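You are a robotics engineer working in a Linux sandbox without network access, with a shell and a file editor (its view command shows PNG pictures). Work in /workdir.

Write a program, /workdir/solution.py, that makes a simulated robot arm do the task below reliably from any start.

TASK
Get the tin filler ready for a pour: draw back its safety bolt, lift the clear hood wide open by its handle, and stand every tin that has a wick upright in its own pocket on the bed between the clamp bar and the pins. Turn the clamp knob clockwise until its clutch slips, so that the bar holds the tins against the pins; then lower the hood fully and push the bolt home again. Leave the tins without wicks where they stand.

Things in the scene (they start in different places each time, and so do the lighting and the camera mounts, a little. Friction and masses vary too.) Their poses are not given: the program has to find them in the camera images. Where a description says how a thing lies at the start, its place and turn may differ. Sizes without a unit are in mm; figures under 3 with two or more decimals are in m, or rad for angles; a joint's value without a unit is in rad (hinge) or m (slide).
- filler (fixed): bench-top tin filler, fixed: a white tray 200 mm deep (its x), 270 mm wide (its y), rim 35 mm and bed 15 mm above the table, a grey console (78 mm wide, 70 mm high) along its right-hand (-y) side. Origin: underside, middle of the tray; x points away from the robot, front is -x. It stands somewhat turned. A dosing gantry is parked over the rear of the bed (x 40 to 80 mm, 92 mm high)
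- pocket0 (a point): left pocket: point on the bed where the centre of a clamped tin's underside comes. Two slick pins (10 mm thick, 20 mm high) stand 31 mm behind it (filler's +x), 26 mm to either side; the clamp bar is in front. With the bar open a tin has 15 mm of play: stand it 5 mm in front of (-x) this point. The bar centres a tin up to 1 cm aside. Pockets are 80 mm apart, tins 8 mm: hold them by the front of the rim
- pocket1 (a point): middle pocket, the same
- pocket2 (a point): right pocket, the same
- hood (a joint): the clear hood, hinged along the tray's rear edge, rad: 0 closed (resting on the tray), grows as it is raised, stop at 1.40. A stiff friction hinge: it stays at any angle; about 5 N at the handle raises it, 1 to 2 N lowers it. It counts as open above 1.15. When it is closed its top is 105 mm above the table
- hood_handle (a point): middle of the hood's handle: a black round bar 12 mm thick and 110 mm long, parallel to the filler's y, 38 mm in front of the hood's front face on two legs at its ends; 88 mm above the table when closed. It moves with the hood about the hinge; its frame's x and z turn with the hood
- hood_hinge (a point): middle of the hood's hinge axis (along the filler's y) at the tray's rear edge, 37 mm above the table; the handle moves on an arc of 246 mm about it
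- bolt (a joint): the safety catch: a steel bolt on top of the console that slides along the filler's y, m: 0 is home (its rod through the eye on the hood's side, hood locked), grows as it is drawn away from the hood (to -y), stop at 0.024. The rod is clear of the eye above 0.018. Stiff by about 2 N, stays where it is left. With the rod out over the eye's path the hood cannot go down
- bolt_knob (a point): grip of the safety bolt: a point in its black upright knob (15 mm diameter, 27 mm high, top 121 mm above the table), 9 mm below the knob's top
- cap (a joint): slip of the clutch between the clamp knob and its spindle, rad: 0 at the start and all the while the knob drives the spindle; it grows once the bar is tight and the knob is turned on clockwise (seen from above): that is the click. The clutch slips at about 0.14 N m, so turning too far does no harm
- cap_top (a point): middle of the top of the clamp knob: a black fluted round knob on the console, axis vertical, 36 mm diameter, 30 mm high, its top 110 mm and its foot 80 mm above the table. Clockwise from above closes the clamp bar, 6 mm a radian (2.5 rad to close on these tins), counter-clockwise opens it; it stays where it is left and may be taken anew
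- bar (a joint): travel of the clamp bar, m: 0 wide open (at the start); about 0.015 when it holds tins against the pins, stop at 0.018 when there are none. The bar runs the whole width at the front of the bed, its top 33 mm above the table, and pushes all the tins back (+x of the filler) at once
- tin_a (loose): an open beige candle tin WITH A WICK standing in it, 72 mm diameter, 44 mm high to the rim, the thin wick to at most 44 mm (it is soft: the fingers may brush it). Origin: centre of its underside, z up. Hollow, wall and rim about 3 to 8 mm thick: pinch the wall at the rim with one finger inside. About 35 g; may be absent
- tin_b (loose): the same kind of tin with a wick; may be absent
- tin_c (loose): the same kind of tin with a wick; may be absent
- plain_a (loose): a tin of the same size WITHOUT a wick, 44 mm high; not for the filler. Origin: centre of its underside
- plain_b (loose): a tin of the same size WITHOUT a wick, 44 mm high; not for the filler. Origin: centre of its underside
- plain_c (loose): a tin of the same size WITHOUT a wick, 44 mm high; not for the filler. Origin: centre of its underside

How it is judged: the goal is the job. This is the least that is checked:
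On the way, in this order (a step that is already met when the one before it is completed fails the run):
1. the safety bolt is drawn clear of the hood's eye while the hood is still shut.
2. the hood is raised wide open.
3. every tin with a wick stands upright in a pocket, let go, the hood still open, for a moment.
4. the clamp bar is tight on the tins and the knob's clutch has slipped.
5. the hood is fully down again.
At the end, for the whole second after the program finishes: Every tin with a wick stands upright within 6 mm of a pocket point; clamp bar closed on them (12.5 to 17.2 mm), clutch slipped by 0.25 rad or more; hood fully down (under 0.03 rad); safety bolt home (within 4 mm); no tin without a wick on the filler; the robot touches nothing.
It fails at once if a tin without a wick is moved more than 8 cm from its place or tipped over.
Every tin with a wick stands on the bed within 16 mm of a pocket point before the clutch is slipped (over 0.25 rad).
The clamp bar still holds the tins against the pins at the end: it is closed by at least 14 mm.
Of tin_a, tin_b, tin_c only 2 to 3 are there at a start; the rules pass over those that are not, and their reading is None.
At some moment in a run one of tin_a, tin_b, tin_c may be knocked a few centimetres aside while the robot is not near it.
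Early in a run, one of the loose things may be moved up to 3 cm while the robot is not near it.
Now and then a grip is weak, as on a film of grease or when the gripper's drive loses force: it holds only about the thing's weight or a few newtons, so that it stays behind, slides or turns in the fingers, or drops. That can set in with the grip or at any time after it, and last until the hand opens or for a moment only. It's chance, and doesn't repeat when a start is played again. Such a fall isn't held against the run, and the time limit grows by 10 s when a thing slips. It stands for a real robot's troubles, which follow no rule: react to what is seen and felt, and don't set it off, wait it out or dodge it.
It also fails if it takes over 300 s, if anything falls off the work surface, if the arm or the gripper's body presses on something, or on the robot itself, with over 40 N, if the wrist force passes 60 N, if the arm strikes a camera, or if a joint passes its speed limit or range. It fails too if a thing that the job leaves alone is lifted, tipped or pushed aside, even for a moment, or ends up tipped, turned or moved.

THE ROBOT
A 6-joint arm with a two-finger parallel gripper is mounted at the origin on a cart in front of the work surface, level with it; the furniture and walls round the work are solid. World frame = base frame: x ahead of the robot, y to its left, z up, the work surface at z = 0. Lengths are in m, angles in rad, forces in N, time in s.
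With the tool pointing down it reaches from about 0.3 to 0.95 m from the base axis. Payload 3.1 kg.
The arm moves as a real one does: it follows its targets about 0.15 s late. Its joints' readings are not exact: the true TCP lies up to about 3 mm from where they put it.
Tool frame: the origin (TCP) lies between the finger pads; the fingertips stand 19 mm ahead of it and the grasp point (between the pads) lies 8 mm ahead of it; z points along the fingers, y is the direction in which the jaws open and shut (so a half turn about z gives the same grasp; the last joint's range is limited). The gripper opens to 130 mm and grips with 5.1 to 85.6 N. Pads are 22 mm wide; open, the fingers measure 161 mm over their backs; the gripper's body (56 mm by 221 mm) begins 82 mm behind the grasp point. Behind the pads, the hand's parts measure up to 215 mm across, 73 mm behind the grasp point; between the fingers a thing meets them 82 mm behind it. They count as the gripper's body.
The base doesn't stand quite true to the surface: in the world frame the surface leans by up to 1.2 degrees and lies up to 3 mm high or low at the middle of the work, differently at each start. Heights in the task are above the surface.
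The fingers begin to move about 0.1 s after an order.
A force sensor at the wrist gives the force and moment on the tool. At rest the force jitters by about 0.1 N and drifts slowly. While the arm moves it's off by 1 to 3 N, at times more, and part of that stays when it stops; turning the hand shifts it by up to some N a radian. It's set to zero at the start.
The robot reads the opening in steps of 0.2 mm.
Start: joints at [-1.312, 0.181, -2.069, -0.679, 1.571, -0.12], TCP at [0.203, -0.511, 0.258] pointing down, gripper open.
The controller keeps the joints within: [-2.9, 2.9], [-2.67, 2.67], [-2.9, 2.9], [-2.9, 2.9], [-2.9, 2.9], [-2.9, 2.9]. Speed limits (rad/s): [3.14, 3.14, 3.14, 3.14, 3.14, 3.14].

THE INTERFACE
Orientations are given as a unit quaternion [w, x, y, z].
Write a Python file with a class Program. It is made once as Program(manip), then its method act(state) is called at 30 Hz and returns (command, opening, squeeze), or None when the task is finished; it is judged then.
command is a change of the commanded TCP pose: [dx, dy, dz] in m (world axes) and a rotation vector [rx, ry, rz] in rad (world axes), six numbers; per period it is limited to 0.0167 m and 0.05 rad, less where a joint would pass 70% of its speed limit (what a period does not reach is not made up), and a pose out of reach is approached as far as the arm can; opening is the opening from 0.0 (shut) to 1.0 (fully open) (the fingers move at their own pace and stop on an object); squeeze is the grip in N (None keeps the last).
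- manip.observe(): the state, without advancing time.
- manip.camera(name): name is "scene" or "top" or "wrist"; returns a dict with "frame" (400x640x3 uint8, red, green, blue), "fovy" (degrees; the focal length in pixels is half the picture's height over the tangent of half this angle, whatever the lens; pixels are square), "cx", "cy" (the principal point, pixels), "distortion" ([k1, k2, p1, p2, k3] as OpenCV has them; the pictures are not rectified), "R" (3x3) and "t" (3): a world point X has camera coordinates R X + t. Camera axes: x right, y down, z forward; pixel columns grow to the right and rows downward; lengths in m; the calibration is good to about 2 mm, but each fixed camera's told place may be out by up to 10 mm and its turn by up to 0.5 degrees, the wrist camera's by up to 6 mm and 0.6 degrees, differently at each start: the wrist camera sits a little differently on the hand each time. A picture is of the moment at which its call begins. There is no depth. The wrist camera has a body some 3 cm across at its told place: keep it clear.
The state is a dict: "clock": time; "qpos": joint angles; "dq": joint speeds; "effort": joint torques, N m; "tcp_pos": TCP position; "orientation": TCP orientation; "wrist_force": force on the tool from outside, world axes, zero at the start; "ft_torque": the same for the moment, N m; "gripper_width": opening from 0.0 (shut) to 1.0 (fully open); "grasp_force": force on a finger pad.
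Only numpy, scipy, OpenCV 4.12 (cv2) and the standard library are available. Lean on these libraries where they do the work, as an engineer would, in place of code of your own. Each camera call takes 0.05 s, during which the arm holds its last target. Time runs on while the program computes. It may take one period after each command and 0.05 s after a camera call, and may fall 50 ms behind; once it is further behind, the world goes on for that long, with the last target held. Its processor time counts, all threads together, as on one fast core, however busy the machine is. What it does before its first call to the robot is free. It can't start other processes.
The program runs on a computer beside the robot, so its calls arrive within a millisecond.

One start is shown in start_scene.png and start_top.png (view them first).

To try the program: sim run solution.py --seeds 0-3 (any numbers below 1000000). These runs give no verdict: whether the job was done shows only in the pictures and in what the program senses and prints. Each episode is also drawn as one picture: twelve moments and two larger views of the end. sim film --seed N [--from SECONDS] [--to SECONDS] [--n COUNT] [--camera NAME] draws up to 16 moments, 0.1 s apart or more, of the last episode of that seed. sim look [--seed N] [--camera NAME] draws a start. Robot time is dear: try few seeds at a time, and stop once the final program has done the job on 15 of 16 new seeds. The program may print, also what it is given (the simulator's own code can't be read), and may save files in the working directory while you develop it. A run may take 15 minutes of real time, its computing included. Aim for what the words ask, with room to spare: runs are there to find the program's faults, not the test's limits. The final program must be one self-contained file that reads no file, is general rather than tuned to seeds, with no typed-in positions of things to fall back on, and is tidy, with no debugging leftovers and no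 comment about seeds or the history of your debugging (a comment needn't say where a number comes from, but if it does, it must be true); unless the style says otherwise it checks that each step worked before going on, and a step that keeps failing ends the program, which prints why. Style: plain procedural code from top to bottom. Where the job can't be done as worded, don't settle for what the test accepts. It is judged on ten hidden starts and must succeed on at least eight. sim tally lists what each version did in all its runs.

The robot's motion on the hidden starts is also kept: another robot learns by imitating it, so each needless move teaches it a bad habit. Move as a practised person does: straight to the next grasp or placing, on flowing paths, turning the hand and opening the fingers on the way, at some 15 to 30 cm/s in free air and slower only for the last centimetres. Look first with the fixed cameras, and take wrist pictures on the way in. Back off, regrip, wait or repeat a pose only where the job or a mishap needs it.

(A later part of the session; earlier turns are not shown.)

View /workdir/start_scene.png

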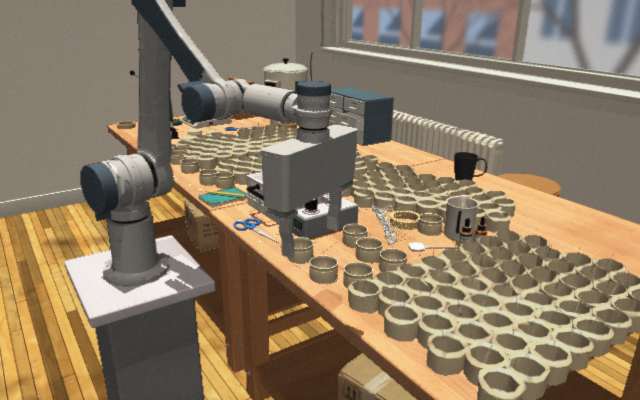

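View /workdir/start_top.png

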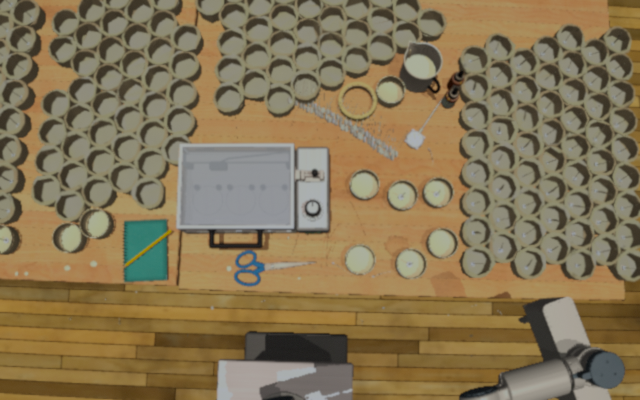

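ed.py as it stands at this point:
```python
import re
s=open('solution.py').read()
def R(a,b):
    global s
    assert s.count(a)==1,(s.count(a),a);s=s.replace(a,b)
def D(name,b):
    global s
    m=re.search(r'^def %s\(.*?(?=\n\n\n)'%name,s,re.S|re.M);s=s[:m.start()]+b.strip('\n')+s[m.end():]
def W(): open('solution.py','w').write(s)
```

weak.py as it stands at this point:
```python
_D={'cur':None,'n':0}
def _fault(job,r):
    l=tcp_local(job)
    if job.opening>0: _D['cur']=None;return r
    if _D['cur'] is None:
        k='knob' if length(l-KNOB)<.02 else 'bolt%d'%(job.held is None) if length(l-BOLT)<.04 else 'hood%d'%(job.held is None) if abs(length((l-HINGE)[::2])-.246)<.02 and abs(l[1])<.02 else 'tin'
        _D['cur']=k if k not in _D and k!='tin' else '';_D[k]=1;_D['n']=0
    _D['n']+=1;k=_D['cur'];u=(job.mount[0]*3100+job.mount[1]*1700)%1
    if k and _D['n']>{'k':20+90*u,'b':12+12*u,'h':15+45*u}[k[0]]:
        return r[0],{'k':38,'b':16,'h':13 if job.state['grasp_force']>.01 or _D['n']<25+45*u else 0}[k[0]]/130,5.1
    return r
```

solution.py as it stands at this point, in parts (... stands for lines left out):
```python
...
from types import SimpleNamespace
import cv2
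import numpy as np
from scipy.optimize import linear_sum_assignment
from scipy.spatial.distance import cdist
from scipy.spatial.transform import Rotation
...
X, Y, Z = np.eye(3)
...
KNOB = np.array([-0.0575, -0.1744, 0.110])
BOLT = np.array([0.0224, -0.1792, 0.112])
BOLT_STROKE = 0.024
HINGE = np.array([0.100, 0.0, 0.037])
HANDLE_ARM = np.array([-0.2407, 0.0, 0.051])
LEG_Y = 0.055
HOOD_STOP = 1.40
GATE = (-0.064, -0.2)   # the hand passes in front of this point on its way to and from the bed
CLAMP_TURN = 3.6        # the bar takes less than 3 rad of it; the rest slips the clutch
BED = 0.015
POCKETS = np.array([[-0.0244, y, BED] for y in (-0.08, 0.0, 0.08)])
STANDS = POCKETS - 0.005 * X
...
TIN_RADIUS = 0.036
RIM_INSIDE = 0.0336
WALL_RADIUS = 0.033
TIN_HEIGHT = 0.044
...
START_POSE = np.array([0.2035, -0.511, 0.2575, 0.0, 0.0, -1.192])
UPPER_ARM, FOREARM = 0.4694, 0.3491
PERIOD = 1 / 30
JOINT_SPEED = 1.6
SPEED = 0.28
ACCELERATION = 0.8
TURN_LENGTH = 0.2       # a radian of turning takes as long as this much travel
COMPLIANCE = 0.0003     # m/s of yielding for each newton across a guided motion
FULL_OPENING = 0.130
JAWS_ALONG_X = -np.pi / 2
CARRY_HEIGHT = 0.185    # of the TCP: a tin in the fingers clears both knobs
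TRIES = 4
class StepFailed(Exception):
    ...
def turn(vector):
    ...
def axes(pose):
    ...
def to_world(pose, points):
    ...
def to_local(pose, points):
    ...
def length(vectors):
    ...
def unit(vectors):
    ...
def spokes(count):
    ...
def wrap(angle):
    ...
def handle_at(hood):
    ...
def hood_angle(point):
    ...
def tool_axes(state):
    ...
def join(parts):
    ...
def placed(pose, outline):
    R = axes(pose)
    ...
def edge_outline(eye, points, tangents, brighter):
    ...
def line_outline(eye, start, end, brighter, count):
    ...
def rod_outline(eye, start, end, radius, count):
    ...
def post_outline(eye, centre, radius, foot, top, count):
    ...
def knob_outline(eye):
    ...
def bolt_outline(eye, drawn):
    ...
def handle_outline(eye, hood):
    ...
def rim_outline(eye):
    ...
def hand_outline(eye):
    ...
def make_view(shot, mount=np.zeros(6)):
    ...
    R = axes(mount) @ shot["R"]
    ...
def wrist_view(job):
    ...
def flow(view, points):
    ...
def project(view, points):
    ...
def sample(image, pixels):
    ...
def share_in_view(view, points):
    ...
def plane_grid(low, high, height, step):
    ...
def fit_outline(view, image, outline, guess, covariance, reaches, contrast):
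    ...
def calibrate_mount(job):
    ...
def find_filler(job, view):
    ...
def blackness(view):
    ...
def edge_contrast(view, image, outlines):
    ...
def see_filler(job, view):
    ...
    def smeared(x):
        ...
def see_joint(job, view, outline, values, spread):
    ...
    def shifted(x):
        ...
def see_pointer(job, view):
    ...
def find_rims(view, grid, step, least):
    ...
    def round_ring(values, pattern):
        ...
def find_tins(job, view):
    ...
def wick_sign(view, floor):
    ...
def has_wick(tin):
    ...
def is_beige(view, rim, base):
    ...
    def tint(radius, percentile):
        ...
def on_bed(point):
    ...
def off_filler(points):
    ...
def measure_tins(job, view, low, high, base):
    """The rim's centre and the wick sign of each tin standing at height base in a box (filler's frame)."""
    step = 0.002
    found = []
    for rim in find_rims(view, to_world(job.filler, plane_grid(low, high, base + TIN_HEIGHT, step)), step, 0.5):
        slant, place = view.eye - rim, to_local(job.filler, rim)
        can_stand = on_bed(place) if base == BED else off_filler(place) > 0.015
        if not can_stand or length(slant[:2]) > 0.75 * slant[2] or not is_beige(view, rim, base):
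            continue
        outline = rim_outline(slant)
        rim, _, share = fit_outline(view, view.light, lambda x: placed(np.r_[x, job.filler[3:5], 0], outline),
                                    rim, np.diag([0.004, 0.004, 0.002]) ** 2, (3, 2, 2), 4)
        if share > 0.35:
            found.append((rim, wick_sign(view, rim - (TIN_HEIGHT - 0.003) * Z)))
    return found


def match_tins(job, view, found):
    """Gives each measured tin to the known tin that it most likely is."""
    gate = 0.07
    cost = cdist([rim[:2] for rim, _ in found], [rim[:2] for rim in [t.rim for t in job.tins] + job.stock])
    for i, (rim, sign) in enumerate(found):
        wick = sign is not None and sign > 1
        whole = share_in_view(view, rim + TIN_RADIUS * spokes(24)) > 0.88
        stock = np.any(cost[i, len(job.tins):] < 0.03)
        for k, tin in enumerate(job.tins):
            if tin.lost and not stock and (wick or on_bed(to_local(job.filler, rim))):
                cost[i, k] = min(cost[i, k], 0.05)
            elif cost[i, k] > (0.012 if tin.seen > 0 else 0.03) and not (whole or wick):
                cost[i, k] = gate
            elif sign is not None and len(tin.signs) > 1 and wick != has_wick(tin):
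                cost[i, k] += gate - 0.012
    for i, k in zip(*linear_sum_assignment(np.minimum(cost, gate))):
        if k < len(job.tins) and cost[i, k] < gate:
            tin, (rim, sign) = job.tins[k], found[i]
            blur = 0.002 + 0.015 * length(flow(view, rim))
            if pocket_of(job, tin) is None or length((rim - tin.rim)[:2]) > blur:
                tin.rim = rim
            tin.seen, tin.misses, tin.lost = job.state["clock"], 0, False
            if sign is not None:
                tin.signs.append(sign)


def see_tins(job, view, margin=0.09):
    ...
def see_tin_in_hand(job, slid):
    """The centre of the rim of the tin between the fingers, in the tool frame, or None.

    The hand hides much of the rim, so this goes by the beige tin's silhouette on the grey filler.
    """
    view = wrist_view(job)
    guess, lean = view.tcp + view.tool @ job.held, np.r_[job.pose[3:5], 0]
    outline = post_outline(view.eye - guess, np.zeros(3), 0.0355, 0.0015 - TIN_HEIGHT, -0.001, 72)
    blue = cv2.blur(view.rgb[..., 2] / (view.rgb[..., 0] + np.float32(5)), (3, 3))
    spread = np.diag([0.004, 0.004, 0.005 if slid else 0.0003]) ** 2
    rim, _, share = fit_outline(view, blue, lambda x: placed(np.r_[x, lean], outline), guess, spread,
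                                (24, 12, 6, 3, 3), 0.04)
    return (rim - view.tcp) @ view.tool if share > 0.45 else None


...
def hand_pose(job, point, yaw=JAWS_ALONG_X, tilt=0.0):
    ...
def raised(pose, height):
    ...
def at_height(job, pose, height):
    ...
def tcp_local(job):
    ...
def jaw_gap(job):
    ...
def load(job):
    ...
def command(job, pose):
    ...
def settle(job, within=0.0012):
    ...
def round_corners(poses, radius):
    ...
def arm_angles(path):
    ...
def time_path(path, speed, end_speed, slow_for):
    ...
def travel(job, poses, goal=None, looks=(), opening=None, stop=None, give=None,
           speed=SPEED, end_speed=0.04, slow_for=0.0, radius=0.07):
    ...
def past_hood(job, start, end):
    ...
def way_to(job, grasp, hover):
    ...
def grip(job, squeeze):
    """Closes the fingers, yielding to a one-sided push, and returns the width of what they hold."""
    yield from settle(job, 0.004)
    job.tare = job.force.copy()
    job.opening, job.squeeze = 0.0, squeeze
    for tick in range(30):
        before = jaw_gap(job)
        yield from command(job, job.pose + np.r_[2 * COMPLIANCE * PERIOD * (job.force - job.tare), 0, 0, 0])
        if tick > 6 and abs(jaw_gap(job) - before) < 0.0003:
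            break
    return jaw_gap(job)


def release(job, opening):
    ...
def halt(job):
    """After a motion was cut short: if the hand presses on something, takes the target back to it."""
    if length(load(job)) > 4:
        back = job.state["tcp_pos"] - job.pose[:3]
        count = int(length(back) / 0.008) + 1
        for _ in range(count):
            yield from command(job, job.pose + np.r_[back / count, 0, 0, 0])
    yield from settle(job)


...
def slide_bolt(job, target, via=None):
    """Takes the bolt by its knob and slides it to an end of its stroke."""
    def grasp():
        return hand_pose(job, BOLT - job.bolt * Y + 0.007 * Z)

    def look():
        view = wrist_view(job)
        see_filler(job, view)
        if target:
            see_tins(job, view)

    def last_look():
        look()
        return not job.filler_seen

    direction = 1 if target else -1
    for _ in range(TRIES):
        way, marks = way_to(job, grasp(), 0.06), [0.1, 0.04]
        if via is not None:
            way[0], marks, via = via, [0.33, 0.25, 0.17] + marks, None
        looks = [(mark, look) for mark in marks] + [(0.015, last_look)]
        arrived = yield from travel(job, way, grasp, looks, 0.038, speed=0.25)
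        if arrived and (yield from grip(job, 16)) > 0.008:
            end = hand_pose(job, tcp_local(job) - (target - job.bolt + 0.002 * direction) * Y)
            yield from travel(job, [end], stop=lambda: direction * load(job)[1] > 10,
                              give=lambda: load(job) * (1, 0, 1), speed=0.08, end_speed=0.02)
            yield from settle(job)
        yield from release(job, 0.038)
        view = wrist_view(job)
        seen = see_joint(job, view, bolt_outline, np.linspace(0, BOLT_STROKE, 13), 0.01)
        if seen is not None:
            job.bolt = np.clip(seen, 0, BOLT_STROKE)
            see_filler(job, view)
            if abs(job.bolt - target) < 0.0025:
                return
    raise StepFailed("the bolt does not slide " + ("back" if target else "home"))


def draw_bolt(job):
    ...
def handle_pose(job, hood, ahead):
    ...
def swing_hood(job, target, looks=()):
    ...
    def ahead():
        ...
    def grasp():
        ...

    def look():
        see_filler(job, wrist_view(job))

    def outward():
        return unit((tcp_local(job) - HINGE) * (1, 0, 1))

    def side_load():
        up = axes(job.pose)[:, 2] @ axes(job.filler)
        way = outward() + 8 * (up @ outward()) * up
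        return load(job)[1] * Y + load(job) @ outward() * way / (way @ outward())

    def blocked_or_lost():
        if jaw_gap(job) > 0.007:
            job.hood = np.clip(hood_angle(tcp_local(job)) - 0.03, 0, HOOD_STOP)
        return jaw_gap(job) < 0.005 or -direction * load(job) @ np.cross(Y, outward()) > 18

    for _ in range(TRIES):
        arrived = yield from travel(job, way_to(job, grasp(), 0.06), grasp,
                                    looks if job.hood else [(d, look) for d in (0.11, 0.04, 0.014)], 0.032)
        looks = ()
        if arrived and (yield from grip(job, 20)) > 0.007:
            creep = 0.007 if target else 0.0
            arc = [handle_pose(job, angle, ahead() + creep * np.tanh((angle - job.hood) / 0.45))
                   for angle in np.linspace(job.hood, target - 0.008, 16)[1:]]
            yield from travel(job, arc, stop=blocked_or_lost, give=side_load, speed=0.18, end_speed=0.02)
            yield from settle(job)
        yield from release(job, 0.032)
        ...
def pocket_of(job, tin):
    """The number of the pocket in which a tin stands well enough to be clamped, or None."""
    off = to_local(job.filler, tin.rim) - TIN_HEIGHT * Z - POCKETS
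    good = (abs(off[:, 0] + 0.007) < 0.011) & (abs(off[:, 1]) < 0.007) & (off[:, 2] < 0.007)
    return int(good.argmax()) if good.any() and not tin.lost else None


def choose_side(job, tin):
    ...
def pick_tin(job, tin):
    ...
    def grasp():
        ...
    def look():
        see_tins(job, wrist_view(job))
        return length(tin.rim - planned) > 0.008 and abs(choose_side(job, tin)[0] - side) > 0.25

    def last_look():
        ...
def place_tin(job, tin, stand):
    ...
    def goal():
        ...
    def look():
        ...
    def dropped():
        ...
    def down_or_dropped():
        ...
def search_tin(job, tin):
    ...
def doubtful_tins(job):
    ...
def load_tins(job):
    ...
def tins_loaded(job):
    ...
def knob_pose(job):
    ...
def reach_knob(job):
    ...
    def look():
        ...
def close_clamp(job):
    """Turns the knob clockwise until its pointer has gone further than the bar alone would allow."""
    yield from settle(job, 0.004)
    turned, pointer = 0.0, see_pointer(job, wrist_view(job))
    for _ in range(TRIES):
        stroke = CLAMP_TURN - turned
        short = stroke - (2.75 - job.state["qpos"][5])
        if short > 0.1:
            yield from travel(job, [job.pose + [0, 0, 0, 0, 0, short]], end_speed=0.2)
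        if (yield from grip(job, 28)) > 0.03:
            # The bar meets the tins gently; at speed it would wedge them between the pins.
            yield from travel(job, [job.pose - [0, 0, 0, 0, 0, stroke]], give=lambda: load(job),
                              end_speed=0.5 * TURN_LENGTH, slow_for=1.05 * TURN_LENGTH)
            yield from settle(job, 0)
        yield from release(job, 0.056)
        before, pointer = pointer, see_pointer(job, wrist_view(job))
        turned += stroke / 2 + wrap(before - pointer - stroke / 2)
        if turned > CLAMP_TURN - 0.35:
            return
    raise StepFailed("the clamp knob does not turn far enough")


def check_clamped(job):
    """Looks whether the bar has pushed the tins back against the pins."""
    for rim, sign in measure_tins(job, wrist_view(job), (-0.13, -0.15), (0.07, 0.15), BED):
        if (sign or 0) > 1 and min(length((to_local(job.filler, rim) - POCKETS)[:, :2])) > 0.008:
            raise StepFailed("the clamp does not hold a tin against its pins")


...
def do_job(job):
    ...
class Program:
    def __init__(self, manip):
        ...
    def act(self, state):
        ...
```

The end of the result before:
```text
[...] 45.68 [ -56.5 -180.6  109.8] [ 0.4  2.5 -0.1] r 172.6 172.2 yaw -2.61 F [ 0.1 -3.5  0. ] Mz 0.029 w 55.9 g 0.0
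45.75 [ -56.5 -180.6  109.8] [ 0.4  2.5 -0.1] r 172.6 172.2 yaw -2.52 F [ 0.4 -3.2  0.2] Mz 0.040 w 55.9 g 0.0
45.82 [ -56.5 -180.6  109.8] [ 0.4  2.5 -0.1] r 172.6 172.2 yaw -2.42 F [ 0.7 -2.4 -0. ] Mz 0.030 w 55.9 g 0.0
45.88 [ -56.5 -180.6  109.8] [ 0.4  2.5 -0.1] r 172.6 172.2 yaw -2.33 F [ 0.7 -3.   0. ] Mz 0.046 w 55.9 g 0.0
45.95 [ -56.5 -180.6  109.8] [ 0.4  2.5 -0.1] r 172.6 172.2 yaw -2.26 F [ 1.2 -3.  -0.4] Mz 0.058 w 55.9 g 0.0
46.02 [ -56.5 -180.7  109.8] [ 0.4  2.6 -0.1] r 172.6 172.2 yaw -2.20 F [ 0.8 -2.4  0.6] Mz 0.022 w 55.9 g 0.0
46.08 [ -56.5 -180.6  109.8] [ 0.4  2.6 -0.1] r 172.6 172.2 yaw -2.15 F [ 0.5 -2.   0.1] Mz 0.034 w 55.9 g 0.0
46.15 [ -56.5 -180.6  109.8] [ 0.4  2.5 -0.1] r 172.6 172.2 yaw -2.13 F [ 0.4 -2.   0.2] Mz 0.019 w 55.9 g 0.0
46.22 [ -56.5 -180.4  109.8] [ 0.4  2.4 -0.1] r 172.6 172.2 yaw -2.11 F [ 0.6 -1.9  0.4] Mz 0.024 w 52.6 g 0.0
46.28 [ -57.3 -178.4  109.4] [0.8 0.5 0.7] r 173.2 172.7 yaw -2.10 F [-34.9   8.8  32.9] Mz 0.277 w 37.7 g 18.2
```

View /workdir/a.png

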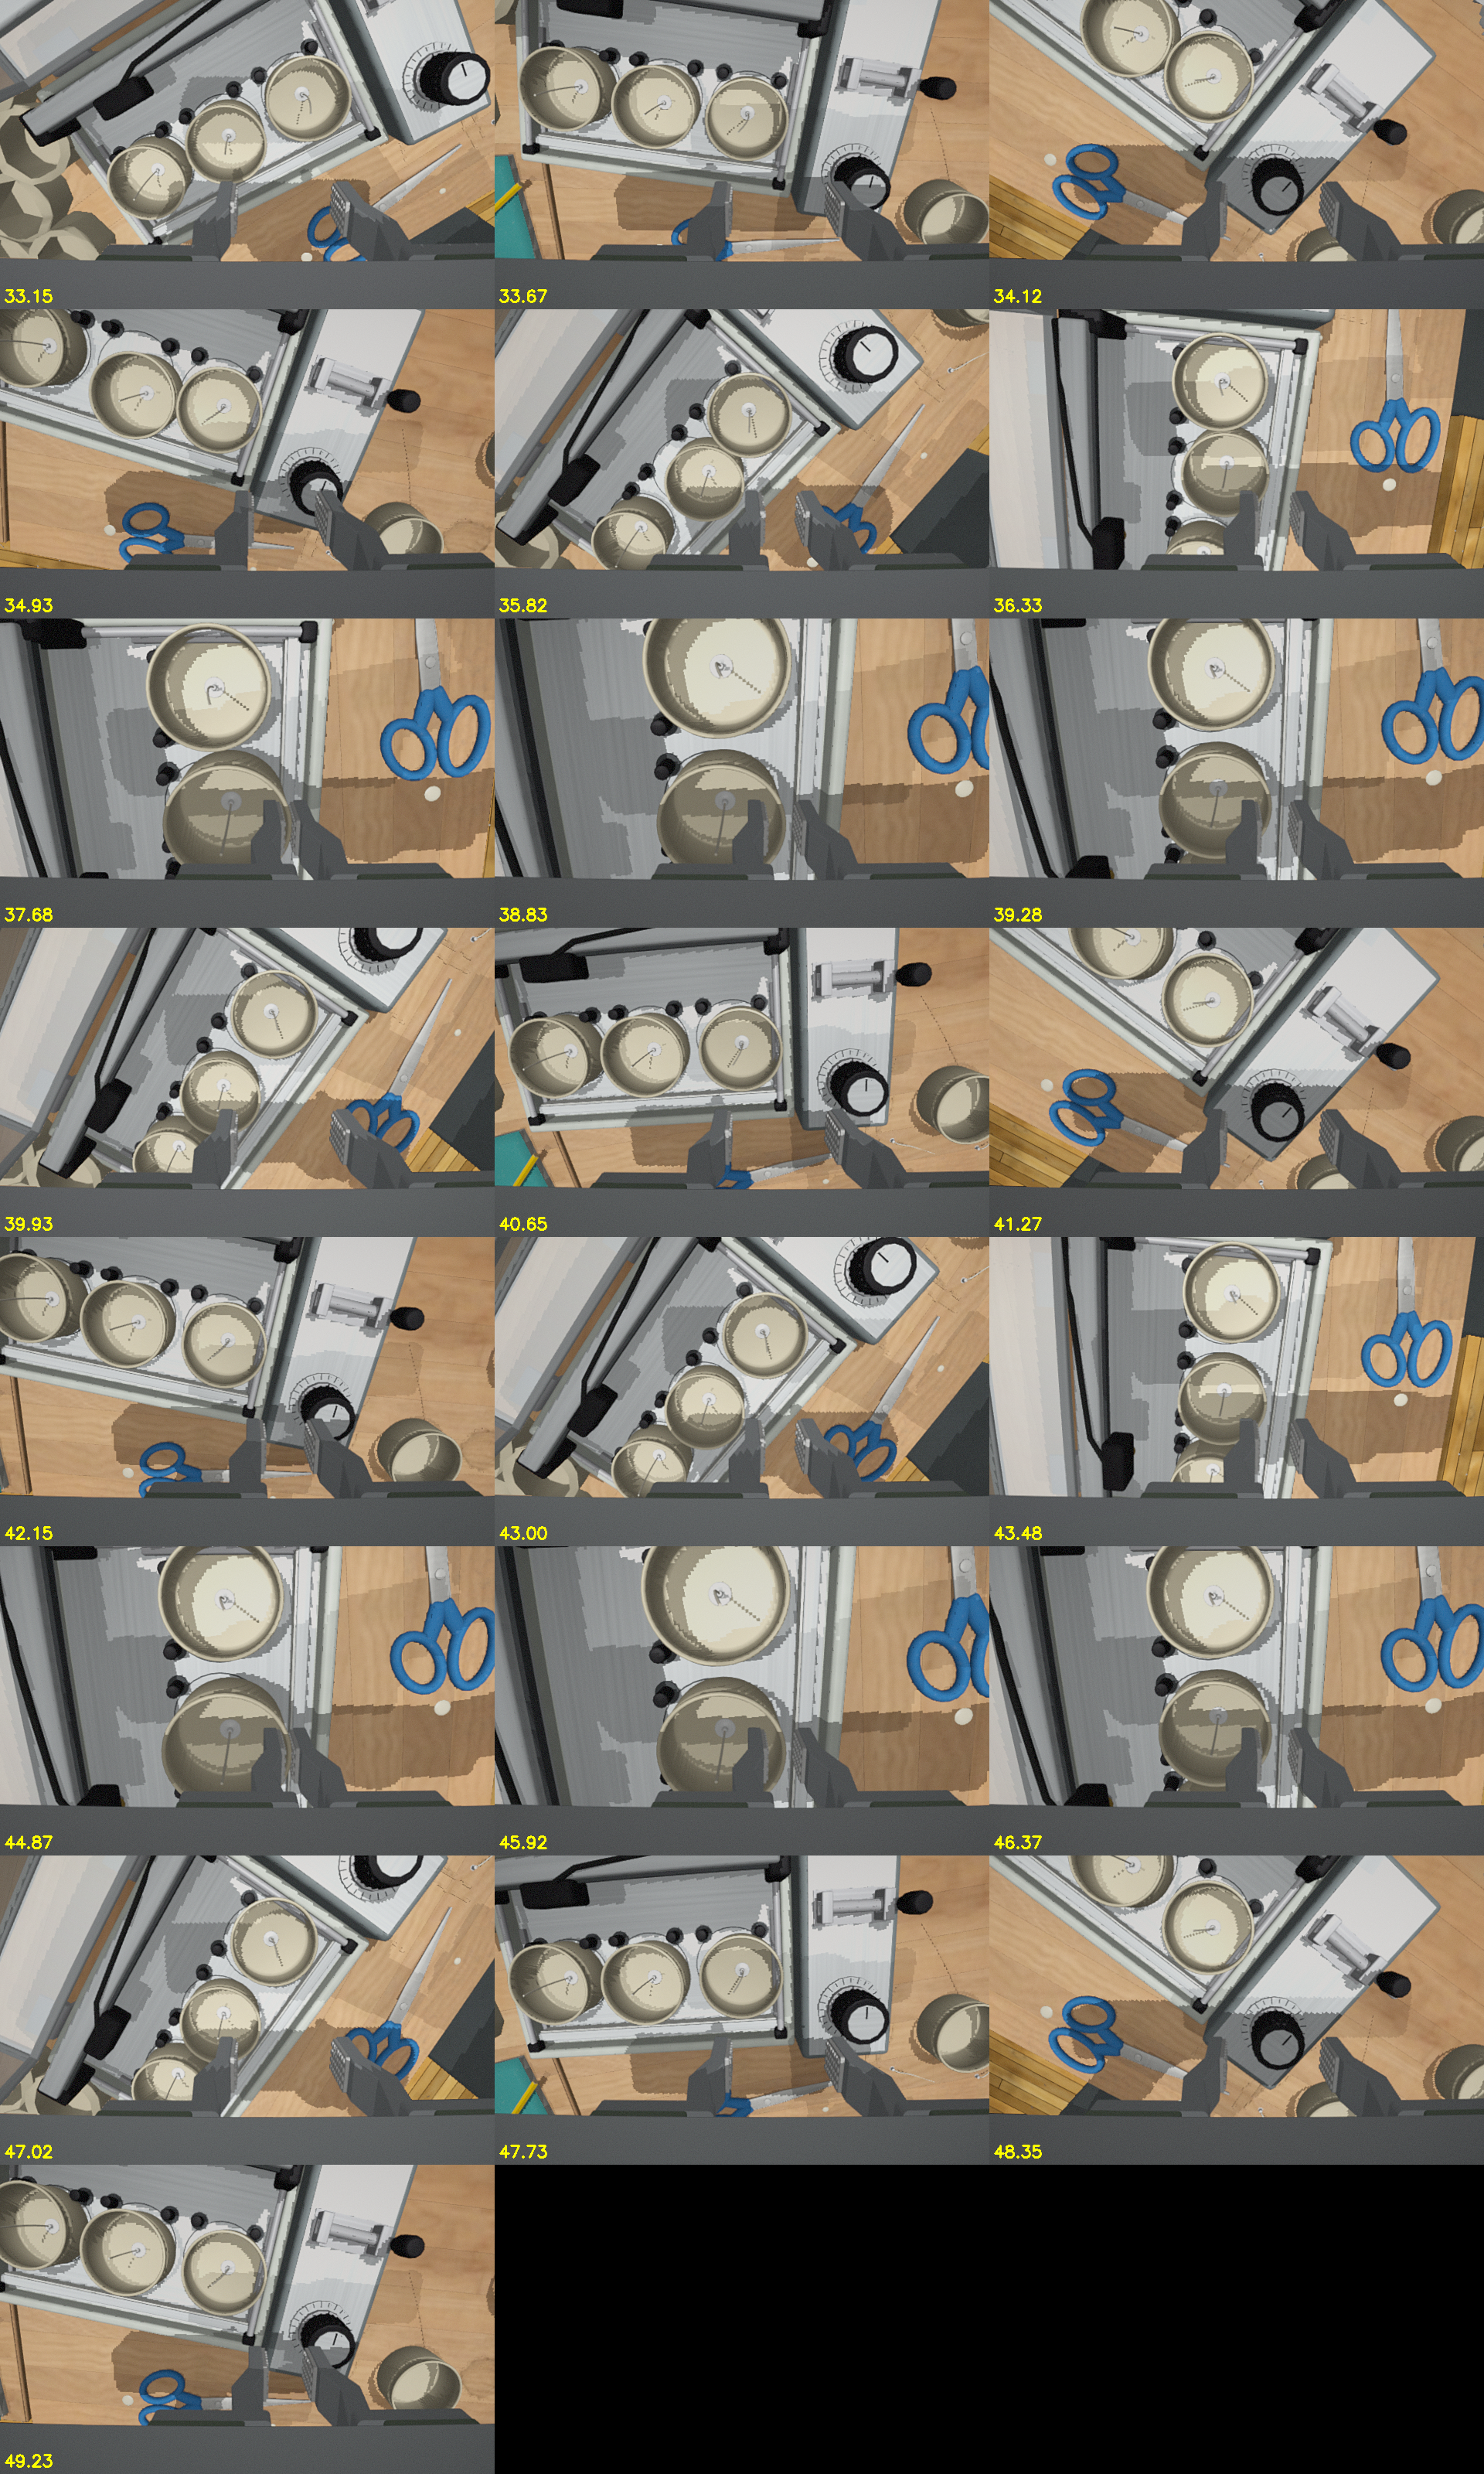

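```bash
cd /workdir; python3 - <<'E'
from ed import *
R("found.append((rim, wick_sign(view, rim - (TIN_HEIGHT - 0.003) * Z)))","found.append((rim, wick_sign(view, rim - (TIN_HEIGHT - 0.003) * Z), share))")
R('"""The rim\'s centre and the wick sign of each tin standing at height base in a box (filler\'s frame)."""','"""(rim centre, wick sign, quality of fit) of each tin standing at height base in a box (filler\'s frame)."""')
R("for rim, _ in found]","for rim, _, _ in found]");R("for i, (rim, sign) in enumerate(found)","for i, (rim, sign, _) in enumerate(found)")
R("tin, (rim, sign) = job","tin, (rim, sign, quality) = job")
R("""            blur = 0.002 + 0.015 * length(flow(view, rim))
            if pocket_of(job, tin) is None or length((rim - tin.rim)[:2]) > blur:""","""            doubt = (0.002 if quality > 0.65 else 0.012) + 0.015 * length(flow(view, rim))
            if pocket_of(job, tin) is None or length((rim - tin.rim)[:2]) > doubt:""")
R("for rim, sign in measure_tins","for rim, sign, _ in measure_tins")
R("(abs(off[:, 1]) < 0.007)","(abs(off[:, 1]) < 0.008)")
R("view.tool if share > 0.45","view.tool if share > 0.56")
R("""        return length(tin.rim - planned) > 0.008 and abs(choose_side(job, tin)[0] - side) > 0.25
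""","""        if not has_wick(tin) or pocket_of(job, tin) is not None:
            return True
        return length(tin.rim - planned) > 0.008 and abs(choose_side(job, tin)[0] - side) > 0.25
""")
R("""    for _ in range(TRIES):
        stroke = CLAMP_TURN - turned
        short = stroke - (2.75 - job.state["qpos"][5])
        if short > 0.1:
            yield from travel(job, [job.pose + [0, 0, 0, 0, 0, short]], end_speed=0.2)
""","""    for attempt in range(TRIES):
        stroke = CLAMP_TURN - turned
        if attempt:
            yield from travel(job, [knob_pose(job) - [0, 0, 0, 0, 0, turned]], end_speed=0.2)
""")
R("give=lambda: load(job),\n","give=side_load,\n")
R('''allow."""
    yield from settle''','''allow."""
    def side_load():
        """The load beyond what turning the hand does to the sensor's zero."""
        return load(job) - np.clip(load(job), -3, 3)

    yield from settle''')
W()
t=open('ends.py').read().replace('r,_ in','r,_,_ in');open('ends.py','w').write(t)
t=open('weak.py').read().replace("'h':15+45*u","'h':(12+14*u if k=='hood1' else 15+45*u)").replace("25+45*u","(30+14*u if k=='hood1' else 25+45*u)");open('weak.py','w').write(t)
t=open('drop.py').read();open('drop.py','w').write(t[t.index('_D={}'):])
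E
./go 28-29 weak.py | grep -v drawn; grep -h 'see_joint\|False' $(ls -t d/r*.txt | head -2); ./go 15 drop.py; sed -n '/^# -* moving/,$p' solution.py; awk 'length>120' solution.py
```

```text
seed 28: ran (64.47 s)
  peaks : {'wrist_N': 11.57, 'joint_speed': 0.54}
    r21945002 bolt 0.2 hood 0.000 grips 12 cut 1 | [-28.5  -0.7  58.3]4.38 0.09 0.07 0.08 [-28.1  81.7  57.8]5.25 [-30.7 -86.4  57.2]5.48
      onset [2.8] weak [(4, 14), (4, 15), (4, 16), (9, 11), (9, 12), (10, 12), (10, 13), (10, 14), (11, 12), (11, 13), (12, 13), (44, 35), (55, 11), (55, 12), (56, 12), (56, 13), (59, 14), (59, 16)] plain [-108.2 -305.9] [ -73.5 -500.5] [  17.7 -400.5]
seed 29: ran (58.48 s)
  peaks : {'wrist_N': 25.13, 'joint_speed': 0.58}
    r21945700 bolt 0.0 hood 0.000 grips 11 cut 0 | [-30.1   0.5  59.1]3.61 [-28.7 -79.6  58.9]3.76 0.08 0.10 0.08 [-29.9  79.9  54.4]3.46
      onset [2.73] weak [(4, 14), (4, 15), (4, 16), (9, 11), (9, 12), (10, 13), (11, 12), (11, 13), (12, 12), (38, 35), (39, 37), (40, 37), (48, 11), (49, 12), (50, 12), (50, 13), (53, 14), (53, 15), (53, 16)] plain [ -60. -438.] [  27.2 -278.9] [  35.9 -375.5]
2 run
4.60  fit see_joint [19.1 -0.4  0.   0.3] 0.82
6.87  fit see_joint [23.4 -0.   0.   0.2] 0.82
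12.23  fit see_joint [1382.9    0.1    1.6   -1.1] 1.0
50.53  fit see_joint [-9.5  2.1  2.1 -0.5] 1.0
54.00  fit see_joint [ 4.8  0.4 -0.   0.2] 0.89
56.27  fit see_joint [-0.3  0.2 -0.   0.1] 0.86
4.73  fit see_joint [19.7 -0.2  0.   0.1] 0.89
6.93  fit see_joint [24.2  0.1 -0.   0.1] 0.93
12.30  fit see_joint [1377.8   -0.2   -1.1   -1.2] 1.0
34.35 < travel False tcp [ -56.3 -162.9  154.6] F [-0.3  0.8  0.8]
56.62  fit see_joint [ 3.8  2.2  1.8 -0.5] 1.0
59.98  fit see_joint [ 4.3  0.6 -0.1 -0.1] 1.0
62.25  fit see_joint [ 0.2  0.3 -0.  -0. ] 1.0
seed 15: ran (21.45 s)
  peaks : {'wrist_N': 13.51, 'joint_speed': 0.51}
    drop at 14.5 [-108.3 -197.6  184.4]
    Stopped: a tin has fallen over or cannot be found
    r22010997 bolt 24.0 hood 1.385 grips 3 cut 1 | 0.02 [ -64.4 -172.8   48. ]3.93 [ -37.9 -428.2   51.2]3.52 0.04 [  14.1 -378.1   43.4]2.48 0.04
      onset [] weak [] plain [-149.4 -397.4] [ -23.6 -286.5] [  99.1 -455.8]
seed 15 drawn, picture: /workdir/pics/film_59_15.png
1 run
# ---------------------------------------------------------------- moving

def hand_pose(job, point, yaw=JAWS_ALONG_X, tilt=0.0):
    """The hand pointing down at a point of the filler's frame, tilted about the filler's y."""
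    lean = job.filler[3:5] + tilt * axes(job.filler)[:2, 1]
    return np.r_[to_world(job.filler, point), lean, job.filler[5] + yaw]


def raised(pose, height):
    return np.r_[to_world(pose, height * Z), pose[3:]]


def at_height(job, pose, height):
    return raised(pose, height - to_local(job.filler, pose[:3])[2])


def tcp_local(job):
    return to_local(job.filler, job.state["tcp_pos"])


def jaw_gap(job):
    return job.state["gripper_width"] * FULL_OPENING


def load(job):
    """The force on the hand since the last tare, in the filler's axes."""
    return (job.force - job.tare) @ axes(job.filler)


def command(job, pose):
    """One period's command, which takes the target to a pose."""
    change = np.r_[pose[:3] - job.pose[:3], Rotation.from_matrix(axes(pose) @ axes(job.pose).T).as_rotvec()]
    job.pose = pose.copy()
    yield change, job.opening / FULL_OPENING, job.squeeze
    job.force = 0.5 * (job.force + job.state["wrist_force"])


def settle(job, within=0.0012):
    """Lets the arm catch up with its target."""
    for _ in range(10):
        if length(job.state["tcp_pos"] - job.pose[:3]) < within or max(abs(job.state["dq"])) < 0.01:
            return
        yield from command(job, job.pose)


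def round_corners(poses, radius):
    """A dense path through poses, its corners cut by parabolas."""
    pieces, at = [], poses[0]
    u = np.linspace(0, 1, 24, endpoint=False)[:, None]
    for k in range(1, len(poses) - 1):
        corner = poses[k]
        entry, leave = [corner + (poses[n] - corner) * min(0.5, radius / (length((poses[n] - corner)[:3]) + 1e-9))
                        for n in (k - 1, k + 1)]
        pieces += [at + u * (entry - at), (1 - u) ** 2 * entry + 2 * u * (1 - u) * corner + u ** 2 * leave]
        at = leave
    path = np.vstack(pieces + [np.linspace(at, poses[-1], 60)])
    return path[np.r_[True, length(np.diff(path, axis=0)) > 1e-9]]


def arm_angles(path):
    """The shoulder, elbow and wrist pitch along a path, near enough to keep their speeds in bounds."""
    pitch = (unit(path[:, :2]) * path[:, [4, 3]] * (1, -1)).sum(1)
    out = length(path[:, :2]) - 0.006 + 0.2256 * np.sin(pitch) - 0.19 * np.cos(pitch)
    up = path[:, 2] - 0.2408 + 0.2256 * np.cos(pitch) + 0.19 * np.sin(pitch)
    elbow = np.arccos(np.clip((out ** 2 + up ** 2 - UPPER_ARM ** 2 - FOREARM ** 2) / (2 * UPPER_ARM * FOREARM), -1, 1))
    shoulder = np.arctan2(out, up) - np.arctan2(FOREARM * np.sin(elbow), UPPER_ARM + FOREARM * np.cos(elbow))
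    return np.c_[shoulder, elbow, pitch - shoulder - elbow]


def time_path(path, speed, end_speed, slow_for):
    """One pose per period along a path, within the limits of speed and acceleration."""
    steps = np.diff(path, axis=0)
    sizes = np.maximum(length(steps[:, :3]), TURN_LENGTH * length(steps[:, 3:])) + 1e-9
    along = np.r_[0, np.cumsum(sizes)]
    bend = np.r_[0, 2 * length(np.diff(steps[:, :3] / sizes[:, None], axis=0)) / (sizes[1:] + sizes[:-1]), 0]
    swing = abs(np.gradient(arm_angles(path), along, axis=0)).max(1)
    v = np.minimum.reduce([np.full(len(path), speed), JOINT_SPEED / (swing + 1e-6), np.sqrt(1.5 / (bend + 1e-6)),
                           end_speed + 4 * np.maximum(along[-1] - slow_for - along, 0)])
    v[0] = v[-1] = 0
    for k in range(len(sizes)):
        v[k + 1] = min(v[k + 1], (v[k] ** 2 + 2 * ACCELERATION * sizes[k]) ** 0.5)
    for k in reversed(range(len(sizes))):
        v[k] = min(v[k], (v[k + 1] ** 2 + 2 * ACCELERATION * sizes[k]) ** 0.5)
    times = np.r_[0, np.cumsum(2 * sizes / (v[1:] + v[:-1]))]
    ticks = np.linspace(0, times[-1], int(times[-1] / PERIOD) + 2)[1:]
    return np.stack([np.interp(ticks, times, column) for column in path.T], 1)


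def travel(job, poses, goal=None, looks=(), opening=None, stop=None, give=None,
           speed=SPEED, end_speed=0.04, slow_for=0.0, radius=0.07):
    """Moves through poses in one flowing motion; False if it was cut short.

    looks are (distance from the end, function) pairs, each called once on the way; after each the
    rest of the path is eased over to goal(). The fingers go to the opening once they are clear of
    where they were. A look that returns True ends the motion, as do stop() and a hard push. The
    path yields to the part of the force that give() returns (in the filler's axes).
    """
    path = time_path(round_corners([job.pose] + list(poses), radius), speed, end_speed, slow_for)
    left = np.r_[np.cumsum(length(np.diff(path[:, :3], axis=0))[::-1])[::-1], 0]
    due = {int(np.argmax(left <= distance)): look for distance, look in looks}
    hard_push = max(35 if give else 15, length(job.force) + 5)
    given = np.zeros(3)
    for k in range(len(path)):
        if opening and left[k] <= max(left[0] - 0.045, left[0] / 2):
            job.opening = opening
        if k in due:
            if due[k]():
                return False
            if goal:
                shift = goal() - path[-1]
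                ticks = max(min(12, len(path) - k), int(length(shift[:3]) / 0.003))
                u = np.minimum(np.arange(1, len(path) - k + 1) / ticks, 1)[:, None]
                path[k:] += u * u * (3 - 2 * u) * shift
        if give:
            given += COMPLIANCE * PERIOD * axes(job.filler) @ give() @ axes(path[k])
            path[k, :3] = to_world(path[k], given)
        yield from command(job, path[k])
        if (stop and stop()) or length(job.force) > hard_push:
            yield from halt(job)
            return False
    return True


def past_hood(job, start, end):
    """The pose, if one is needed, that keeps the gripper's long body off the open hood between two others."""
    a, b = to_local(job.filler, [start[:3], end[:3]])
    if not job.hood or (a[1] - GATE[1]) * (b[1] - GATE[1]) >= 0:
        return []
    crossing = start + (end - start) * (GATE[1] - a[1]) / (b[1] - a[1])
    behind = to_local(job.filler, crossing[:3])[0] - GATE[0]
    crossing[:3] -= behind * axes(job.filler)[:, 0]
    return [crossing] if behind > 0 else []


def way_to(job, grasp, hover):
    """Poses that take the empty hand to a grasp, clear of the filler, ending with a descent from hover."""
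    here, there = to_local(job.filler, job.pose[:3]), to_local(job.filler, grasp[:3])
    aside = length(to_local(grasp, job.pose[:3])[:2])
    if aside < 0.005:
        return [grasp]
    above = raised(grasp, hover if aside > 0.05 else 0.045)
    if length(job.pose[3:5]) > 0.15:
        way = [raised(job.pose, 0.04 if aside > 0.05 else 0.02)]
        if here[2] > 0.23 and there[1] < -0.15:
            way.append(hand_pose(job, [min(there[0], 0.04) / 2 + 0.04, -0.2, 0.3]))
    else:
        way = [at_height(job, job.pose, max(here[2], 0.165 if aside > 0.05 else there[2] + 0.045))]
        if there[2] > 0.23:
            way.append(hand_pose(job, [-0.04, -0.09, 0.33], JAWS_ALONG_X - 0.3))
        way += past_hood(job, way[-1], above)
    return way + [above, grasp]


def grip(job, squeeze):
    """Closes the fingers, yielding to a one-sided push, and returns the width of what they hold."""
    yield from settle(job, 0.004)
    job.tare = job.force.copy()
    job.opening, job.squeeze = 0.0, squeeze
    for tick in range(30):
        before = jaw_gap(job)
        yield from command(job, job.pose + np.r_[2 * COMPLIANCE * PERIOD * (job.force - job.tare), 0, 0, 0])
        if tick > 6 and abs(jaw_gap(job) - before) < 0.0003:
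            break
    return jaw_gap(job)


def release(job, opening):
    job.opening = opening
    for _ in range(20):
        yield from command(job, job.pose)
        if jaw_gap(job) > opening - 0.002:
            return


def halt(job):
    """After a motion was cut short: if the hand presses on something, takes the target back to it."""
    if length(load(job)) > 4:
        back = job.state["tcp_pos"] - job.pose[:3]
        count = int(length(back) / 0.008) + 1
        for _ in range(count):
            yield from command(job, job.pose + np.r_[back / count, 0, 0, 0])
    yield from settle(job)


# ---------------------------------------------------------------- the bolt

def slide_bolt(job, target, via=None):
    """Takes the bolt by its knob and slides it to an end of its stroke."""
    def grasp():
        return hand_pose(job, BOLT - job.bolt * Y + 0.007 * Z)

    def look():
        view = wrist_view(job)
        see_filler(job, view)
        if target:
            see_tins(job, view)

    def last_look():
        look()
        return not job.filler_seen

    direction = 1 if target else -1
    for _ in range(TRIES):
        way, marks = way_to(job, grasp(), 0.06), [0.1, 0.04]
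        if via is not None:
            way[0], marks, via = via, [0.33, 0.25, 0.17] + marks, None
        looks = [(mark, look) for mark in marks] + [(0.015, last_look)]
        arrived = yield from travel(job, way, grasp, looks, 0.038, speed=0.25)
        if arrived and (yield from grip(job, 16)) > 0.008:
            end = hand_pose(job, tcp_local(job) - (target - job.bolt + 0.002 * direction) * Y)
            yield from travel(job, [end], stop=lambda: direction * load(job)[1] > 10,
                              give=lambda: load(job) * (1, 0, 1), speed=0.08, end_speed=0.02)
            yield from settle(job)
        yield from release(job, 0.038)
        view = wrist_view(job)
        seen = see_joint(job, view, bolt_outline, np.linspace(0, BOLT_STROKE, 13), 0.01)
        if seen is not None:
            job.bolt = np.clip(seen, 0, BOLT_STROKE)
            see_filler(job, view)
            if abs(job.bolt - target) < 0.0025:
                return
    raise StepFailed("the bolt does not slide " + ("back" if target else "home"))


def draw_bolt(job):
    """Draws the bolt, passing over the tins on the way there to look into them for wicks."""
    over_tins = hand_pose(job, BOLT)
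    over_tins[:3] = np.mean([tin.rim for tin in job.tins], 0) + (-0.03, -0.02, 0.2)
    yield from slide_bolt(job, BOLT_STROKE, over_tins)


# ---------------------------------------------------------------- the hood

def handle_pose(job, hood, ahead):
    """The hand with the handle ahead of its TCP. It tilts half as far as the hood turns."""
    return raised(hand_pose(job, handle_at(hood), tilt=0.5 * hood - 0.05), ahead)


def swing_hood(job, target, looks=()):
    """Takes the hood by its handle and swings it up to its stop, or down.

    The round bar turns between the pads, and while it is lifted it creeps towards the fingertips.
    The arc allows for that; what remains is felt as a push along the hood, to which the hand yields.
    """
    direction = 1 if target else -1

    def ahead():
        return 0.002 + 0.003 * job.hood

    def grasp():
        return handle_pose(job, job.hood, ahead())

    def look():
        see_filler(job, wrist_view(job))

    def outward():
        return unit((tcp_local(job) - HINGE) * (1, 0, 1))

    def side_load():
        up = axes(job.pose)[:, 2] @ axes(job.filler)
        way = outward() + 8 * (up @ outward()) * up
        return load(job)[1] * Y + load(job) @ outward() * way / (way @ outward())

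    def blocked_or_lost():
        if jaw_gap(job) > 0.007:
            job.hood = np.clip(hood_angle(tcp_local(job)) - 0.03, 0, HOOD_STOP)
        return jaw_gap(job) < 0.005 or -direction * load(job) @ np.cross(Y, outward()) > 18

    for _ in range(TRIES):
        arrived = yield from travel(job, way_to(job, grasp(), 0.06), grasp,
                                    looks if job.hood else [(d, look) for d in (0.11, 0.04, 0.014)], 0.032)
        looks = ()
        if arrived and (yield from grip(job, 20)) > 0.007:
            creep = 0.007 if target else 0.0
            arc = [handle_pose(job, angle, ahead() + creep * np.tanh((angle - job.hood) / 0.45))
                   for angle in np.linspace(job.hood, target - 0.008, 16)[1:]]
            yield from travel(job, arc, stop=blocked_or_lost, give=side_load, speed=0.18, end_speed=0.02)
            yield from settle(job)
        yield from release(job, 0.032)
        angles = np.unique(np.clip(job.hood + np.arange(-0.24, 0.241, 0.012), 0, HOOD_STOP))
        seen = see_joint(job, wrist_view(job), handle_outline, angles, 0.05)
        if seen is not None:
            job.hood = min(seen, HOOD_STOP) if seen > 0.012 else 0.0
            if job.hood > HOOD_STOP - 0.045 if target else job.hood == 0:
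                return
    raise StepFailed("the hood does not " + ("open" if target else "go down"))


# ---------------------------------------------------------------- the tins

def pocket_of(job, tin):
    """The number of the pocket in which a tin stands well enough to be clamped, or None."""
    off = to_local(job.filler, tin.rim) - TIN_HEIGHT * Z - POCKETS
    good = (abs(off[:, 0] + 0.007) < 0.011) & (abs(off[:, 1]) < 0.008) & (off[:, 2] < 0.007)
    return int(good.argmax()) if good.any() and not tin.lost else None


def choose_side(job, tin):
    """The turn from the front of the rim at which the hand has room to pinch a tin, and its cost."""
    centre = to_local(job.filler, tin.rim)
    others = to_local(job.filler, [t.rim for t in job.tins if t is not tin and not t.lost] + job.stock)
    best = []
    for side in np.linspace(-1.0, 3.0, 41):
        inward, beside = turn(side * Z).T[:2]
        pinch = centre - WALL_RADIUS * inward
        finger = pinch - 0.020 * inward + np.linspace(-0.011, 0.011, 3)[:, None] * beside
        body = pinch + np.linspace(-0.09, 0.09, 10)[:, None] * inward
        room = min(cdist(finger[:, :2], others[:, :2]).min() - TIN_RADIUS,
                   cdist(body[:, :2], [KNOB[:2], (BOLT - job.bolt * Y)[:2]]).min() - 0.038,
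                   length(to_world(job.filler, pinch)[:2]) - 0.36)
        if not on_bed(centre):
            room = min(room, off_filler(finger).min())
        else:
            room = min(room, 0.064 - pinch[0] - 0.111 * abs(inward[0]) - 0.028 * abs(inward[1]))
        best.append((abs(side) + 400 * max(0.007 - room, 0), side))
    cost, side = min(best)
    return side, cost


def pick_tin(job, tin):
    """Pinches a tin's wall; True if the fingers hold it."""
    side = choose_side(job, tin)[0]
    started, planned = job.state["clock"], tin.rim

    def grasp():
        pinch = to_local(job.filler, tin.rim) - WALL_RADIUS * turn(side * Z)[:, 0] - 0.001 * Z
        return hand_pose(job, pinch, JAWS_ALONG_X + side)

    def look():
        see_tins(job, wrist_view(job))
        if not has_wick(tin) or pocket_of(job, tin) is not None:
            return True
        return length(tin.rim - planned) > 0.008 and abs(choose_side(job, tin)[0] - side) > 0.25

    def last_look():
        before = tin.rim
        return look() or tin.seen < started or length((tin.rim - before)[:2]) > 0.008

    way = way_to(job, grasp(), 0.11)
    looks = [(0.2, look), (0.12, look), (0.05, last_look)] if length(job.pose[:3] - grasp()[:3]) > 0.01 else []
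    arrived = yield from travel(job, way, grasp, looks, 0.020)
    if not arrived:
        tin.lost = tin.seen < started
        return False
    job.held = np.array([0, -WALL_RADIUS, -0.001])
    return 0.001 < (yield from grip(job, 15)) < 0.012


def place_tin(job, tin, stand):
    """Carries the held tin to its stand on the bed, sets it down, lets go and looks at it."""
    slid, slack = False, 0

    def goal():
        return hand_pose(job, stand + job.held[[1, 0, 2]] + TIN_HEIGHT * Z)

    def look():
        seen = see_tin_in_hand(job, slid)
        if seen is not None:
            job.held = np.r_[seen[:2], max(seen[2], job.held[2])]
        job.tare = job.force.copy()

    def dropped():
        return jaw_gap(job) < 0.001 or slack > 4

    def down_or_dropped():
        nonlocal slid, slack
        slid = slid or job.state["grasp_force"] < 0.4 * job.squeeze
        slack = slack + 1 if job.state["grasp_force"] < 0.01 else 0
        if not slack:
            tin.rim = np.r_[(job.state["tcp_pos"] + tool_axes(job.state) @ job.held)[:2], TIN_HEIGHT]
        return dropped() or (length(tcp_local(job) - stand) < 0.1 and load(job)[2] > 5)

    near = on_bed(tcp_local(job)) and abs(tcp_local(job)[1] - stand[1]) < 0.045
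    height = 0.095 if near else 0.125 if on_bed(tcp_local(job)) else CARRY_HEIGHT
    lifted, above = at_height(job, job.pose, height), at_height(job, goal(), height)
    yield from travel(job, [lifted, *past_hood(job, lifted, above), above, goal()], goal,
                      [(min(0.09, height - 0.06), look)], stop=down_or_dropped, end_speed=0.025, radius=0.04)
    yield from settle(job)
    fell = dropped()
    yield from release(job, 0.018)
    seen = None if fell else see_tin_in_hand(job, slid)
    tin.lost, tin.misses = seen is None, 0
    if tin.lost:
        see_tins(job, wrist_view(job))
    else:
        tin.rim = job.state["tcp_pos"] + tool_axes(job.state) @ seen


def search_tin(job, tin):
    """Looks down from higher up for a tin that was dropped or knocked, or whose wick is in doubt."""
    last = to_local(job.filler, tin.rim)
    if not tin.lost:
        tin.signs, tin.inspected = [], True
    for dx, dy in ((-0.02, 0.08), (-0.06, 0.19), (-0.06, -0.05), (-0.02, 0.3)):
        y = last[1] + dy
        vantage = hand_pose(job, [np.clip(last[0] + dx, -0.15, GATE[0] if y > -0.27 else 0.06), y, 0.22])
        lifted = at_height(job, job.pose, max(tcp_local(job)[2], 0.18))
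        yield from travel(job, [lifted, *past_hood(job, lifted, vantage), vantage], end_speed=0.2)
        yield from settle(job, 0.004)
        see_tins(job, wrist_view(job), margin=0.25)
        if tin.signs and not tin.lost:
            return
    if tin.seen > 0:
        raise StepFailed("a tin has fallen over or cannot be found")
    job.tins = [t for t in job.tins if t is not tin]


def doubtful_tins(job):
    """The tins taken for plain on too little evidence, the likeliest to have a wick first."""
    wicks = sum(has_wick(tin) for tin in job.tins)
    plain = sorted((tin for tin in job.tins if not has_wick(tin) and not tin.inspected),
                   key=lambda tin: -max(tin.signs, default=1))
    return [tin for tin in plain if wicks < 2 or (wicks < len(POCKETS) and max(tin.signs, default=1) > 0.8)]


def load_tins(job):
    """Stands every tin with a wick in a pocket, each in the nearest free one."""
    for _ in range(4 * TRIES):
        waiting = [tin for tin in job.tins if has_wick(tin) and pocket_of(job, tin) is None]
        wanted = [tin for tin in waiting if tin.lost] if waiting else doubtful_tins(job)
        if wanted:
            yield from search_tin(job, wanted[0])
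            continue
        if not waiting:
            return
        strays = [tin for tin in waiting if on_bed(to_local(job.filler, tin.rim))]
        tin = min(strays or waiting, key=lambda t: choose_side(job, t)[1] + length(t.rim - job.filler[:3]))
        taken = [to_local(job.filler, t.rim) for t in job.tins if t is not tin]
        free = [stand for stand in STANDS if min(length((taken - stand)[:, :2])) > 2 * TIN_RADIUS]
        if not free:
            raise StepFailed("no pocket is free for a tin")
        stand = min(free, key=lambda s: length(to_world(job.filler, s) - tin.rim))
        if (yield from pick_tin(job, tin)):
            yield from place_tin(job, tin, stand)
        else:
            yield from release(job, 0.020)
    raise StepFailed("the tins will not all stand in their pockets")


# ---------------------------------------------------------------- the clamp

def tins_loaded(job):
    return all(pocket_of(job, tin) is not None for tin in job.tins if has_wick(tin))


def knob_pose(job):
    """The hand on the knob, turned well counter-clockwise so that one stroke closes the clamp."""
    return hand_pose(job, KNOB - 0.003 * Z, 0.65 - job.filler[5])


def reach_knob(job):
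    """Goes to the knob, looking at the bed on the way; False if a tin has left its pocket."""
    def look():
        view = wrist_view(job)
        see_filler(job, view)
        see_tins(job, view)
        return not tins_loaded(job)

    return (yield from travel(job, way_to(job, knob_pose(job), 0.06), lambda: knob_pose(job),
                              [(d, look) for d in (0.24, 0.16, 0.09, 0.025)], 0.056))


def close_clamp(job):
    """Turns the knob clockwise until its pointer has gone further than the bar alone would allow."""
    def side_load():
        """The load beyond what turning the hand does to the sensor's zero."""
        return load(job) - np.clip(load(job), -3, 3)

    yield from settle(job, 0.004)
    turned, pointer = 0.0, see_pointer(job, wrist_view(job))
    for attempt in range(TRIES):
        stroke = CLAMP_TURN - turned
        if attempt:
            yield from travel(job, [knob_pose(job) - [0, 0, 0, 0, 0, turned]], end_speed=0.2)
        if (yield from grip(job, 28)) > 0.03:
            # The bar meets the tins gently; at speed it would wedge them between the pins.
            yield from travel(job, [job.pose - [0, 0, 0, 0, 0, stroke]], give=side_load,
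                              end_speed=0.5 * TURN_LENGTH, slow_for=1.05 * TURN_LENGTH)
            yield from settle(job, 0)
        yield from release(job, 0.056)
        before, pointer = pointer, see_pointer(job, wrist_view(job))
        turned += stroke / 2 + wrap(before - pointer - stroke / 2)
        if turned > CLAMP_TURN - 0.35:
            return
    raise StepFailed("the clamp knob does not turn far enough")


def check_clamped(job):
    """Looks whether the bar has pushed the tins back against the pins."""
    for rim, sign, _ in measure_tins(job, wrist_view(job), (-0.13, -0.15), (0.07, 0.15), BED):
        if (sign or 0) > 1 and min(length((to_local(job.filler, rim) - POCKETS)[:, :2])) > 0.008:
            raise StepFailed("the clamp does not hold a tin against its pins")


# ---------------------------------------------------------------- the job

def do_job(job):
    try:
        top = make_view(job.manip.camera("top"))
        find_filler(job, top)
        find_tins(job, top)
        calibrate_mount(job)
        yield from draw_bolt(job)
        yield from swing_hood(job, HOOD_STOP)
        for _ in range(TRIES):
            yield from load_tins(job)
            if (yield from reach_knob(job)):
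                break
        else:
            raise StepFailed("the knob cannot be reached with all tins in their pockets")
        yield from close_clamp(job)
        yield from swing_hood(job, 0.0, [(0.17, lambda: check_clamped(job))])
        yield from slide_bolt(job, 0.0)
        yield from travel(job, [raised(job.pose, 0.06)], end_speed=0.2)
        yield from settle(job)
    except StepFailed as reason:
        print("Stopped:", reason)


class Program:
    def __init__(self, manip):
        self.job = SimpleNamespace(
            manip=manip, state=None, previous=None, mount=None, lag=0.006,
            pose=START_POSE.copy(), opening=FULL_OPENING, squeeze=20, force=np.zeros(3), tare=np.zeros(3),
            filler=None, filler_spread=None, filler_seen=False, bolt=0.0, hood=0.0,
            tins=[], stock=[], held=None)
        self.commands = do_job(self.job)

    def act(self, state):
        self.job.previous, self.job.state = self.job.state or state, state
        return next(self.commands, None)
```

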